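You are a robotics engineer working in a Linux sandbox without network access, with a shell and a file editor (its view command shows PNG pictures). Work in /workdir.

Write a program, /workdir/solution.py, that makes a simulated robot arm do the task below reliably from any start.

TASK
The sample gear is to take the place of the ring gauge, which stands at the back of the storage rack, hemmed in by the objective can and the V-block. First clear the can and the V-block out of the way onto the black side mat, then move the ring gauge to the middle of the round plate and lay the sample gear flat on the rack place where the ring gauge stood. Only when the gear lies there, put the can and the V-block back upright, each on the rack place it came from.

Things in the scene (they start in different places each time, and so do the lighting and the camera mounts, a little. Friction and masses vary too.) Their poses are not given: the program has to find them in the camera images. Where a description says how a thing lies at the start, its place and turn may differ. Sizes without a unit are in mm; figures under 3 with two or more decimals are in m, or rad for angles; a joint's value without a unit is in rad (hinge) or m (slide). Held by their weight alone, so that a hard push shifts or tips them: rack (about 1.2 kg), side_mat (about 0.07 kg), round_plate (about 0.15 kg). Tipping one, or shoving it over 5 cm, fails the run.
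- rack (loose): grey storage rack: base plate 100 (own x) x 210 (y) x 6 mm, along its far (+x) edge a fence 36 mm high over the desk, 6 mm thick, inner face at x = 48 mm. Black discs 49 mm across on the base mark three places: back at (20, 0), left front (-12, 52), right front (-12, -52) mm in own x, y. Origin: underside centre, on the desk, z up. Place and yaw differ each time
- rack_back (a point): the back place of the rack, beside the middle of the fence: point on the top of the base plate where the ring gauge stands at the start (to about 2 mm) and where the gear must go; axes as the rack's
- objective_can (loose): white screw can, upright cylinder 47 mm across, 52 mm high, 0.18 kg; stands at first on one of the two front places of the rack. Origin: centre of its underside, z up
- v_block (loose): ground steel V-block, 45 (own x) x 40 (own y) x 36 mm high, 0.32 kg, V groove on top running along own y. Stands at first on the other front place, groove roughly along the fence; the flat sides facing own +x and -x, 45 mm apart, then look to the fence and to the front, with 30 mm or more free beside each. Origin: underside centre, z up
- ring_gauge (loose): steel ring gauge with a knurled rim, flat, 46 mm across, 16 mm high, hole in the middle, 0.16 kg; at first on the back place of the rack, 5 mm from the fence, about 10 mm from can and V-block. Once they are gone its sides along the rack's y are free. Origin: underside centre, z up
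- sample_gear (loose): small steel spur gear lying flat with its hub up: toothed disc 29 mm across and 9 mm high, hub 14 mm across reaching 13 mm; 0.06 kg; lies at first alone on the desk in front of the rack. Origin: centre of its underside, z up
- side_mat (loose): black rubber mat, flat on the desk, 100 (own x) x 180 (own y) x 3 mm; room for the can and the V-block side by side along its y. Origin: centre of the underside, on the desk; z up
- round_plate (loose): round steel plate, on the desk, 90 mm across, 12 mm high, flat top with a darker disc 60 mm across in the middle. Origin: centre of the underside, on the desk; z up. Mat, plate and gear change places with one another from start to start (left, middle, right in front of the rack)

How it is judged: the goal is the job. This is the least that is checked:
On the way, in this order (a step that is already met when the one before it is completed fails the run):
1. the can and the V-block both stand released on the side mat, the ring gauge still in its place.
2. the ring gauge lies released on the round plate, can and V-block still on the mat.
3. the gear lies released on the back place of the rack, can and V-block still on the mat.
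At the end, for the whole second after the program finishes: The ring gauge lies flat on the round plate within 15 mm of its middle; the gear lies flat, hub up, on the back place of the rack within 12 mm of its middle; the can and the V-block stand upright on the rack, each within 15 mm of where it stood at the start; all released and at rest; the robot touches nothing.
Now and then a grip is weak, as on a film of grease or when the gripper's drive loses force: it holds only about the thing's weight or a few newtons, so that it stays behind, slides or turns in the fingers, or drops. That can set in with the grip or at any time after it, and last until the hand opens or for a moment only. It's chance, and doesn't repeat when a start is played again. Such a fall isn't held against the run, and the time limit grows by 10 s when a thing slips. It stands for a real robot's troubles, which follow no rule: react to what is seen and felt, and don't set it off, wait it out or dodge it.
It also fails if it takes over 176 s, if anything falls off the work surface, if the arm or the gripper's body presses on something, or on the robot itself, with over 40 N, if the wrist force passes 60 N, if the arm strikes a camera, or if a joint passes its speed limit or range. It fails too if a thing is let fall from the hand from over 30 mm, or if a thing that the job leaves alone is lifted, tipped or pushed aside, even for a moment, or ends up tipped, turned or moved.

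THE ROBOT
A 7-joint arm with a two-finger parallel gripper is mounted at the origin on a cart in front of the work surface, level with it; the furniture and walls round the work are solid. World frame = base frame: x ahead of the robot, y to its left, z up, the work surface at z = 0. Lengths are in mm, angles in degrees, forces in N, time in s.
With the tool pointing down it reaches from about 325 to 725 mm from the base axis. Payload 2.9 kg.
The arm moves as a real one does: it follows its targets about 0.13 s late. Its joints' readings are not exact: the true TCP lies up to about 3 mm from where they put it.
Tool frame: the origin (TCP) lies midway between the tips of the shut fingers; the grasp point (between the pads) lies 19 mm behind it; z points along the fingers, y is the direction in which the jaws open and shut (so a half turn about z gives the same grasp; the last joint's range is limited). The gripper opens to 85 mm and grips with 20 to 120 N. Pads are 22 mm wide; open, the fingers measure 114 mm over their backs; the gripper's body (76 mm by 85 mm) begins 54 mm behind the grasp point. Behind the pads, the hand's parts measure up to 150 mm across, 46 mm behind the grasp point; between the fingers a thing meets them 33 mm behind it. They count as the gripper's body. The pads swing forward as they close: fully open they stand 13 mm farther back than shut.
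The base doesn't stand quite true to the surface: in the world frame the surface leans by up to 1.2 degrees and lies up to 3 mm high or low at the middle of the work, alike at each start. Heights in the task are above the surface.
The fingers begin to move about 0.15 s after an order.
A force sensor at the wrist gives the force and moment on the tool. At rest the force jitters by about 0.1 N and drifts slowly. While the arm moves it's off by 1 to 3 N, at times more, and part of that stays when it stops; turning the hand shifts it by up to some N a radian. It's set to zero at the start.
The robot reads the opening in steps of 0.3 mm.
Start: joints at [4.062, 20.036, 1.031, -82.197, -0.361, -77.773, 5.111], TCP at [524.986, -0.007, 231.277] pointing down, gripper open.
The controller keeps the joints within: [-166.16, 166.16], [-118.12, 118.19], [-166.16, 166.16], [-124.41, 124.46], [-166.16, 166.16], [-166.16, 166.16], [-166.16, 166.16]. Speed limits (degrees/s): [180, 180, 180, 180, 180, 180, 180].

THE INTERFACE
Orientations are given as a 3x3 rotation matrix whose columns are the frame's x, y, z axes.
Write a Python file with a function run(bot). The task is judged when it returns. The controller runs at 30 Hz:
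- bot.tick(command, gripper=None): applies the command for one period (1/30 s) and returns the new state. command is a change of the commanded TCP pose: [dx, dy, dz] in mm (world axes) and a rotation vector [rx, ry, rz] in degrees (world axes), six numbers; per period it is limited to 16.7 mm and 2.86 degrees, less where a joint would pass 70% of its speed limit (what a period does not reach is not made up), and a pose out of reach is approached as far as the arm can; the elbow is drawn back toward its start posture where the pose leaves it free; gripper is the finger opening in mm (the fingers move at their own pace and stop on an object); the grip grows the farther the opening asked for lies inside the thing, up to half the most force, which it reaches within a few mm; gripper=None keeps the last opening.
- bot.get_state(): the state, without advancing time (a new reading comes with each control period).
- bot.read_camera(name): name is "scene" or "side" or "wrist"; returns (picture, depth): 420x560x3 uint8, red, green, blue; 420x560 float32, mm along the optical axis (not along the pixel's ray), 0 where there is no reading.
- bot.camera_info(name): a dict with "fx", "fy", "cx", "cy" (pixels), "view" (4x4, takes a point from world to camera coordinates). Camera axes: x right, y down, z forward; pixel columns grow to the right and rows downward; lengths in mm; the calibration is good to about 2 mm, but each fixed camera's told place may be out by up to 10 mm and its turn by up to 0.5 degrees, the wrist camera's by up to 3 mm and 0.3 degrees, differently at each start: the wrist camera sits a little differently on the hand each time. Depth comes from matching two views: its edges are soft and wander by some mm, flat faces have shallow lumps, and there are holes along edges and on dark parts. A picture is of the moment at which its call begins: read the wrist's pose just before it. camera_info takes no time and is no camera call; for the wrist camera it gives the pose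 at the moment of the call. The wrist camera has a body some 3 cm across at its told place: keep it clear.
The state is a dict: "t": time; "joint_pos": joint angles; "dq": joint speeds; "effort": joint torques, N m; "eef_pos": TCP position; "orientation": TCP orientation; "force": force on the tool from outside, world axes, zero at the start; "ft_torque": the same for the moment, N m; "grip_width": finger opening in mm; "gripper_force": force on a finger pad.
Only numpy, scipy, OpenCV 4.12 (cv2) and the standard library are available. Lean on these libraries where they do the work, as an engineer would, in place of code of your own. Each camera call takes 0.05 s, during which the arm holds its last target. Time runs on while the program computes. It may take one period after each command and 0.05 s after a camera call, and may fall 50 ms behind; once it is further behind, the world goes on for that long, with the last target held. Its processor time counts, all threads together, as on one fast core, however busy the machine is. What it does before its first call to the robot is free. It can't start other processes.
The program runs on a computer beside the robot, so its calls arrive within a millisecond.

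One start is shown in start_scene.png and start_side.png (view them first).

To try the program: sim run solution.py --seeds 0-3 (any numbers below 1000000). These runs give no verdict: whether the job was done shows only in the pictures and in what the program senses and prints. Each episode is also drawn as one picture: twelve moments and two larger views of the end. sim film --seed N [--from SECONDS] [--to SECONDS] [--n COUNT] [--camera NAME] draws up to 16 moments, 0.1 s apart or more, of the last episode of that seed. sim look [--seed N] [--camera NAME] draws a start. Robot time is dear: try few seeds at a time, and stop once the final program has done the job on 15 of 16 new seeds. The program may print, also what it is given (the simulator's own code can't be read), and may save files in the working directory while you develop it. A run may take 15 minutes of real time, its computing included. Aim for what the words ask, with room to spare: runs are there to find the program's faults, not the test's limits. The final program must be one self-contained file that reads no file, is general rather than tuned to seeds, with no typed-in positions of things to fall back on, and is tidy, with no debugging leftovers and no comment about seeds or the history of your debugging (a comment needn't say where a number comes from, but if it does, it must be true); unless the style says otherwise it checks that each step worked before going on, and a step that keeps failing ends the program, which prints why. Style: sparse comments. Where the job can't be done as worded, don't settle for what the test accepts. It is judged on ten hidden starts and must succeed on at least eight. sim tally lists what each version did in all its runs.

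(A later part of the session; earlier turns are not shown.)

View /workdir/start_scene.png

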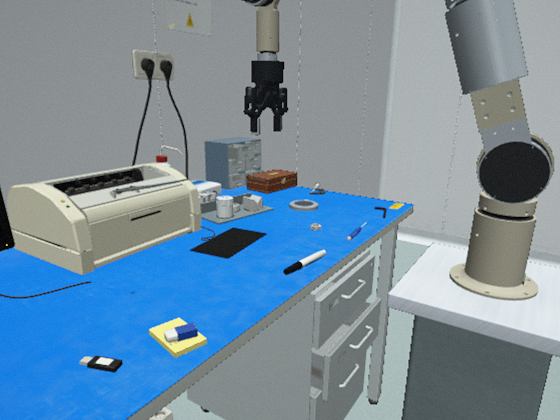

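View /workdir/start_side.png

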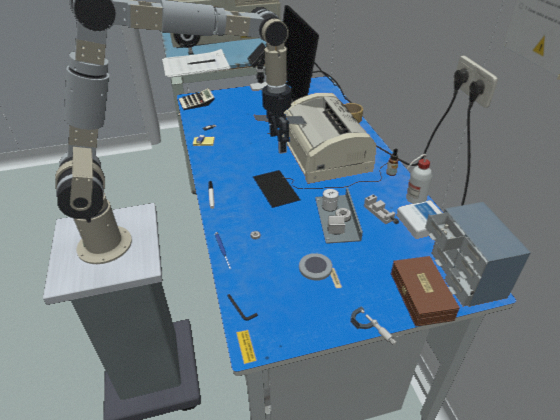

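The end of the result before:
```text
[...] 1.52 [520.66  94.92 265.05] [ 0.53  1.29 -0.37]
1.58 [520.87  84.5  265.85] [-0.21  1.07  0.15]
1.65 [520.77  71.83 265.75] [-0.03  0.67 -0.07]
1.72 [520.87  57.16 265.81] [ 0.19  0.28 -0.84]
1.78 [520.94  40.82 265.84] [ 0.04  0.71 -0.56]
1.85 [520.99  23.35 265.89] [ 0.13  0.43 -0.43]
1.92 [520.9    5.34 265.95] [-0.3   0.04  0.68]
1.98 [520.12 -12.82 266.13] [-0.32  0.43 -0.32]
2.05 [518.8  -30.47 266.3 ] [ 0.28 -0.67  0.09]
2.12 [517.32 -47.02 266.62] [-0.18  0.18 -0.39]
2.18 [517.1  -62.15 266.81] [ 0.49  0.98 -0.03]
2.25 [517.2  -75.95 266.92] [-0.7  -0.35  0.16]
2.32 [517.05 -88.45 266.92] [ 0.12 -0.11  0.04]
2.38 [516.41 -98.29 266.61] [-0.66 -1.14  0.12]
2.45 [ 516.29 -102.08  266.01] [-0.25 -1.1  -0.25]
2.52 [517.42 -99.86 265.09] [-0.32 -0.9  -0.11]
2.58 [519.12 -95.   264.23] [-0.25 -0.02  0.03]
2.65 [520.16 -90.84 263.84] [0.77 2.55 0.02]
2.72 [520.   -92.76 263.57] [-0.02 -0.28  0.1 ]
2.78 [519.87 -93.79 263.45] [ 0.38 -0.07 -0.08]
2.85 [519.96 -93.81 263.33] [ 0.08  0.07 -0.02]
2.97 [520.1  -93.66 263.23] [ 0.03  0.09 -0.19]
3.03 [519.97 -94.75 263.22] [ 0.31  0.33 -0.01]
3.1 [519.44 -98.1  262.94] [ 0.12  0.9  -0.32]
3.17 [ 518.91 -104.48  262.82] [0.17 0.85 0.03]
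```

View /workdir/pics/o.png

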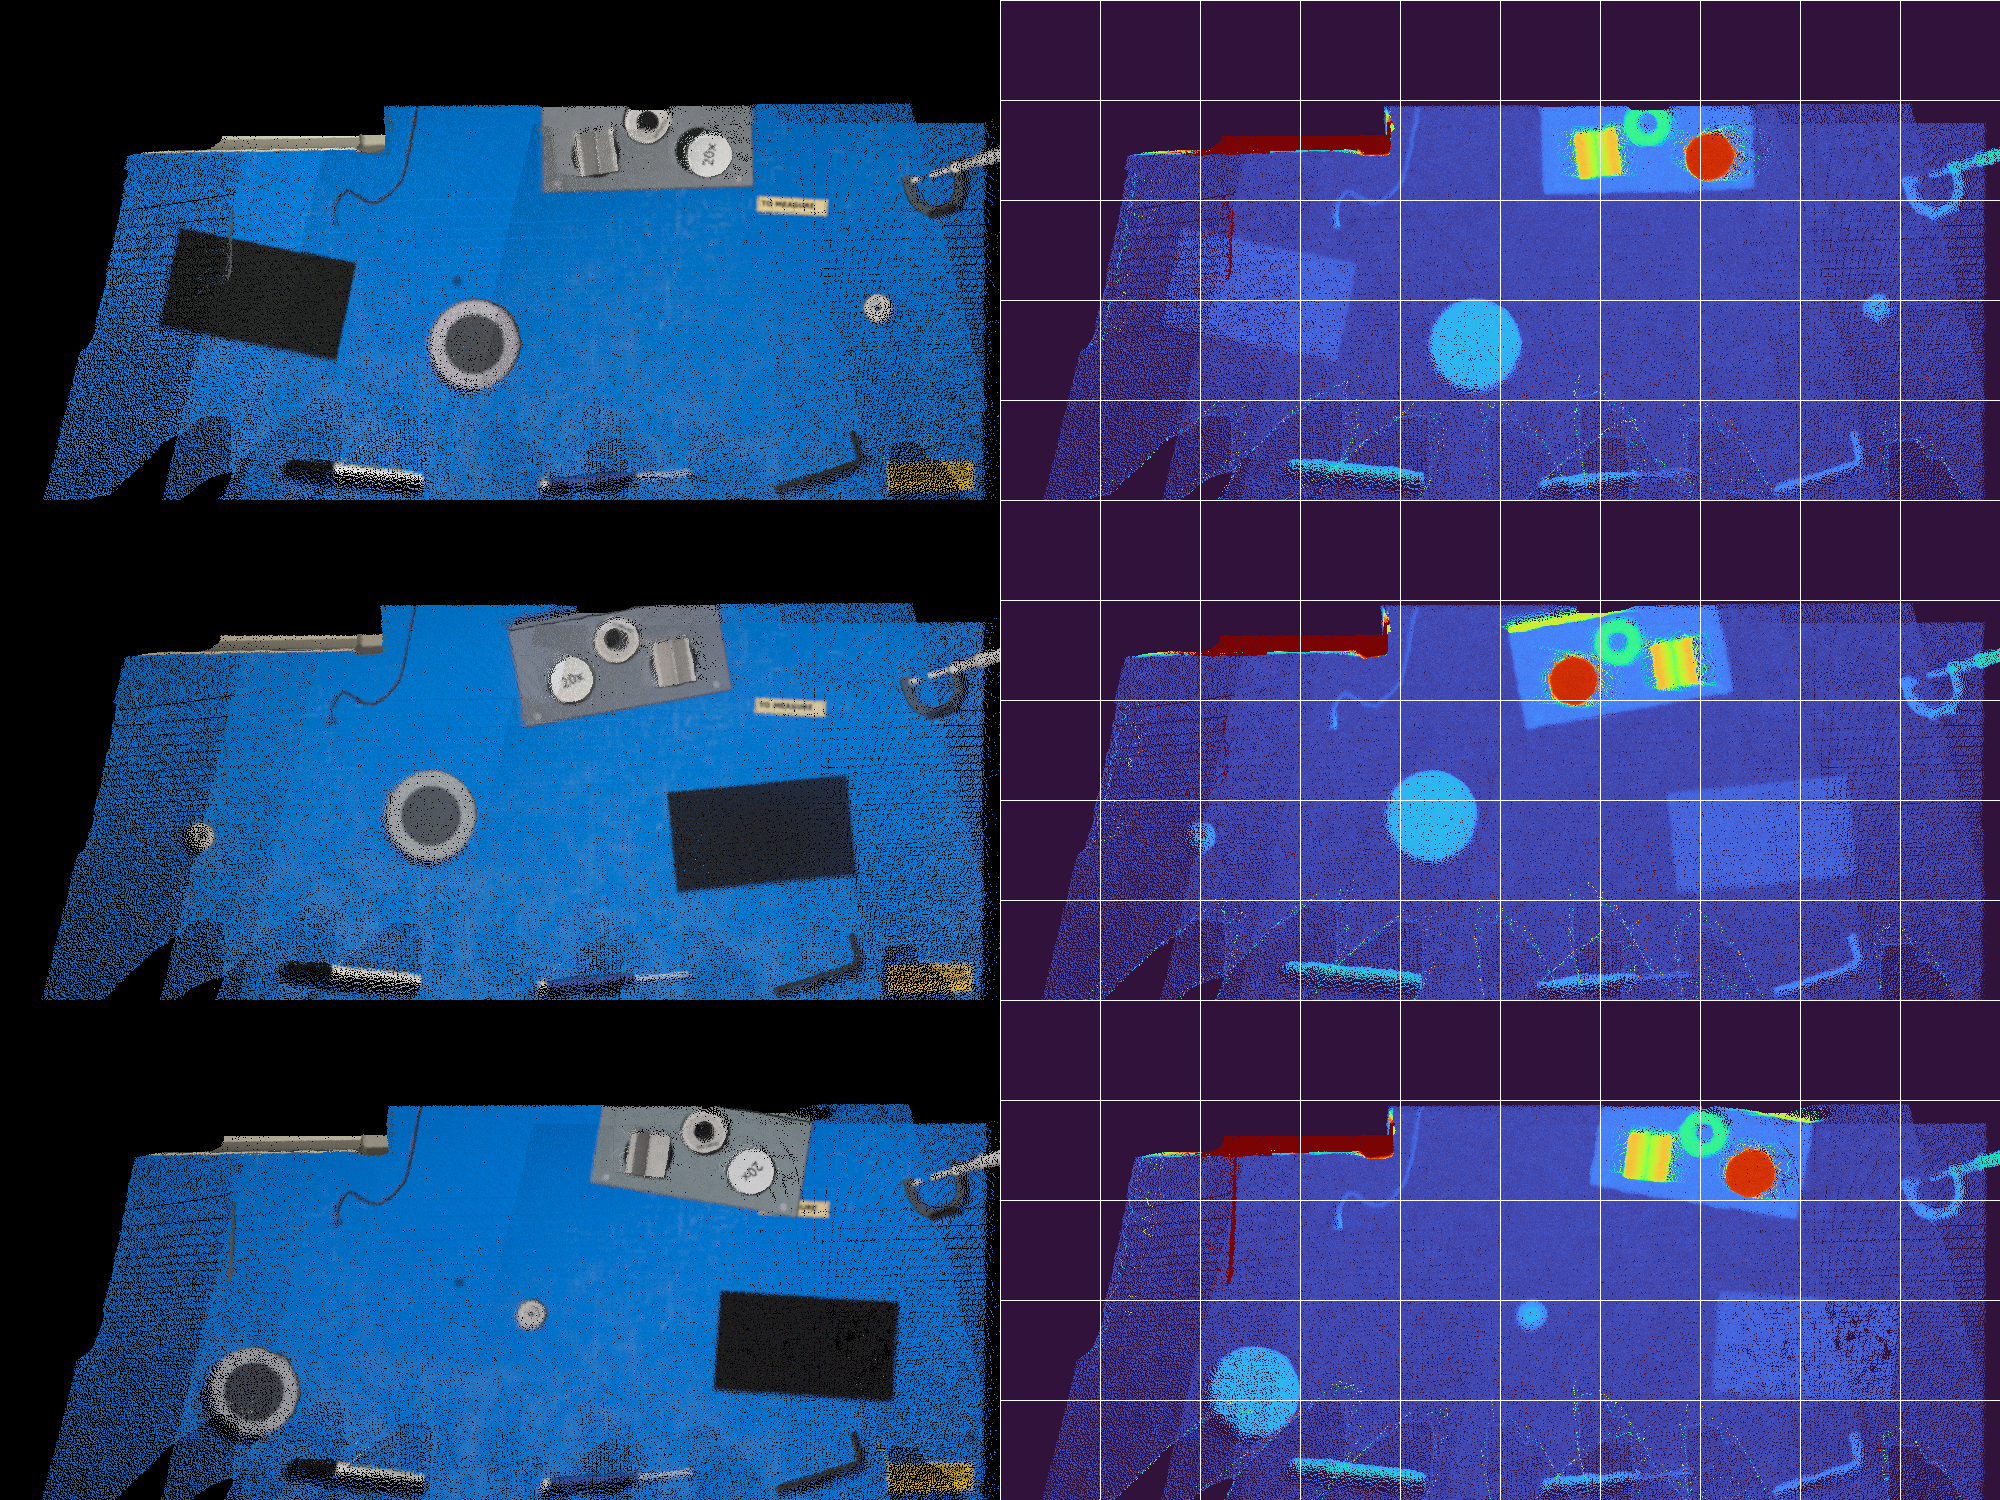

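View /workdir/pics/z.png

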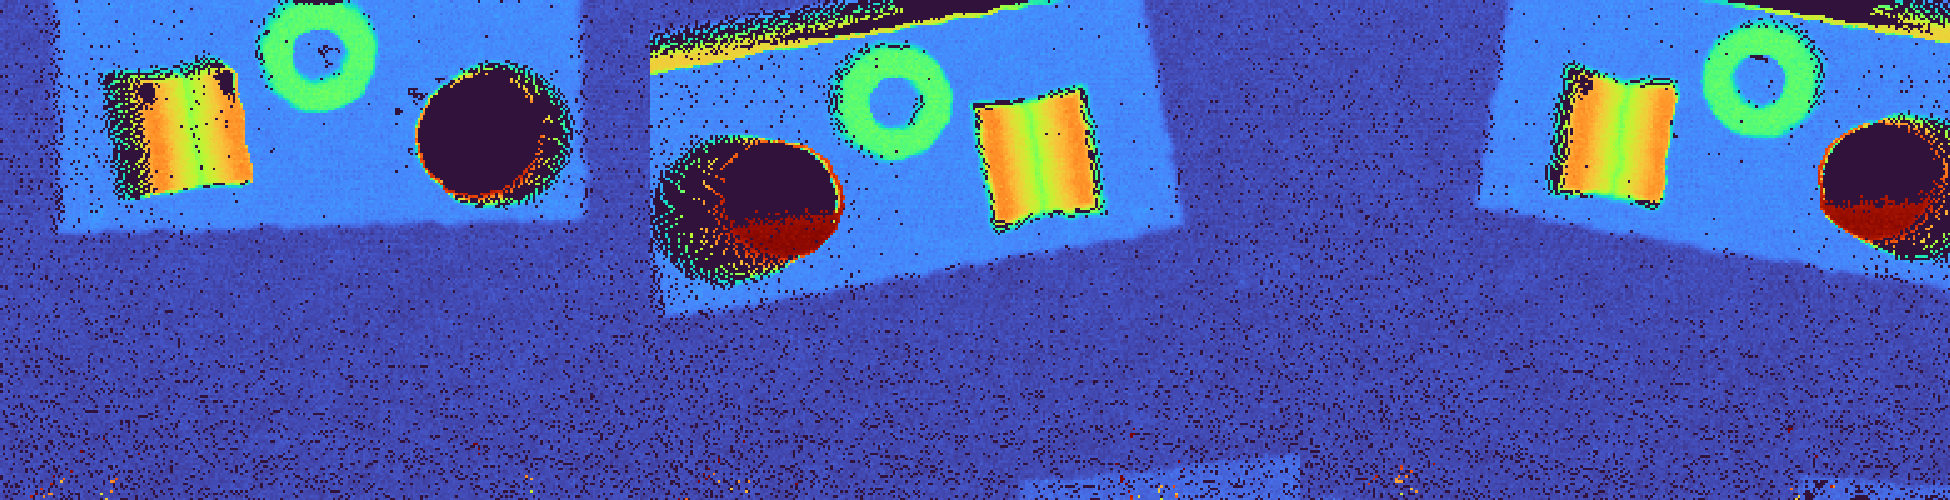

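```bash
cd /workdir; cat > v3.py <<'E'
import pickle,glob,cv2,numpy as np,sys
np.set_printoptions(precision=0,suppress=True,linewidth=200)
def cloud(d,i):
    T=np.linalg.inv(i['view']); v,u=np.mgrid[:420,:560]
    return np.dstack([(u-i['cx'])/i['fx']*d,(v-i['cy'])/i['fy']*d,d])@T[:3,:3].T+T[:3,3]
out,log=pickle.load(open(sorted(glob.glob('data/p1_*'))[2],'rb'))
n,(im,d),i,s=out[0]; P=cloud(d,i)
a=cv2.resize(im[40:200,200:400,::-1],None,fx=5,fy=5,interpolation=cv2.INTER_CUBIC)
for v in range(112,128,2): print(v,P[v,246:266:4].ravel(),P[v,290:304:4].ravel())
n,(im,d),i,s=out[2]; P=cloud(d,i); print(P[60:240:20,1],d[60:240:20,:8])
p0=pickle.load(open('data/p0.pkl','rb')); b=cv2.resize(p0['scene'][0][0][20:220,100:350,::-1],None,fx=4,fy=4,interpolation=cv2.INTER_CUBIC)
cv2.imwrite('pics/z.png',np.hstack([a,b]))
E
python3 v3.py
```

View /workdir/pics/z.png

View /workdir/pics/film_4_2.png

```text
112 [  589.   684.    21.   603.   672.    25.   620.   671.    23.   260. -1007.   908.   494.   -12.   380.] [  260. -1007.   908.   704.   379.   153.   716.   370.   156.   732.   373.   152.]
114 [  584.   662.    24.   601.   662.    21.   615.   650.    25.   260. -1007.   908.   496.    -3.   370.] [682. 357. 160. 699. 362. 155. 710. 353. 158. 723. 346. 159.]
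116 [  579.   641.    26.   592.   621.    34.   608.   618.    33.   260. -1007.   908.   260. -1007.   908.] [681. 355. 154. 694. 347. 155. 704. 332. 161. 717. 327. 162.]
118 [566. 575.  53. 550. 420. 134. 564. 413. 135. 573. 388. 147. 539. 182. 257.] [680. 350. 148. 691. 337. 153. 702. 326. 157. 713. 316. 160.]
120 [559. 543.  61. 529. 316. 183. 538. 296. 192. 553. 301. 186. 538. 179. 252.] [672. 325. 154. 685. 319. 156. 697. 312. 157. 710. 305. 158.]
122 [  565.   578.    33.   544.   394.   132.   543.   318.   172.   553.   302.   179.   260. -1007.   908.] [666. 304. 159. 679. 300. 159. 694. 301. 156. 705. 290. 159.]
124 [  566.   584.    21.   569.   520.    54.   564.   423.   106.   260. -1007.   908.   260. -1007.   908.] [660. 284. 163. 674. 285. 159. 688. 283. 159. 702. 282. 157.]
126 [  563.   572.    19.   576.   558.    24.   585.   523.    41.   260. -1007.   908.   260. -1007.   908.] [658. 280. 157. 674. 286. 151. 686. 277. 154. 698. 270. 156.]
[[622. 265. 160.]
 [610. 265. 164.]
 [597. 266. 167.]
 [585. 267. 169.]
 [572. 267. 174.]
 [559. 269. 175.]
 [547. 269. 179.]
 [534. 269. 184.]
 [521. 271. 185.]] [[226. 225. 226. 229. 245.   0. 324. 355.]
 [228. 226. 226. 228. 231.   0.   0. 366.]
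 [227. 227. 229. 228. 228. 232. 251.   0.]
 [229. 229. 228. 229. 229. 229. 237. 253.]
 [229. 228. 229. 228. 229. 228. 233. 247.]
 [229. 231. 230. 231. 230. 230. 232. 238.]
 [230. 231. 231. 232. 231. 230. 234.   0.]
 [231. 230. 232. 232. 233. 233. 235. 246.]
 [233. 233. 233. 232. 233. 239. 256.   0.]]
```

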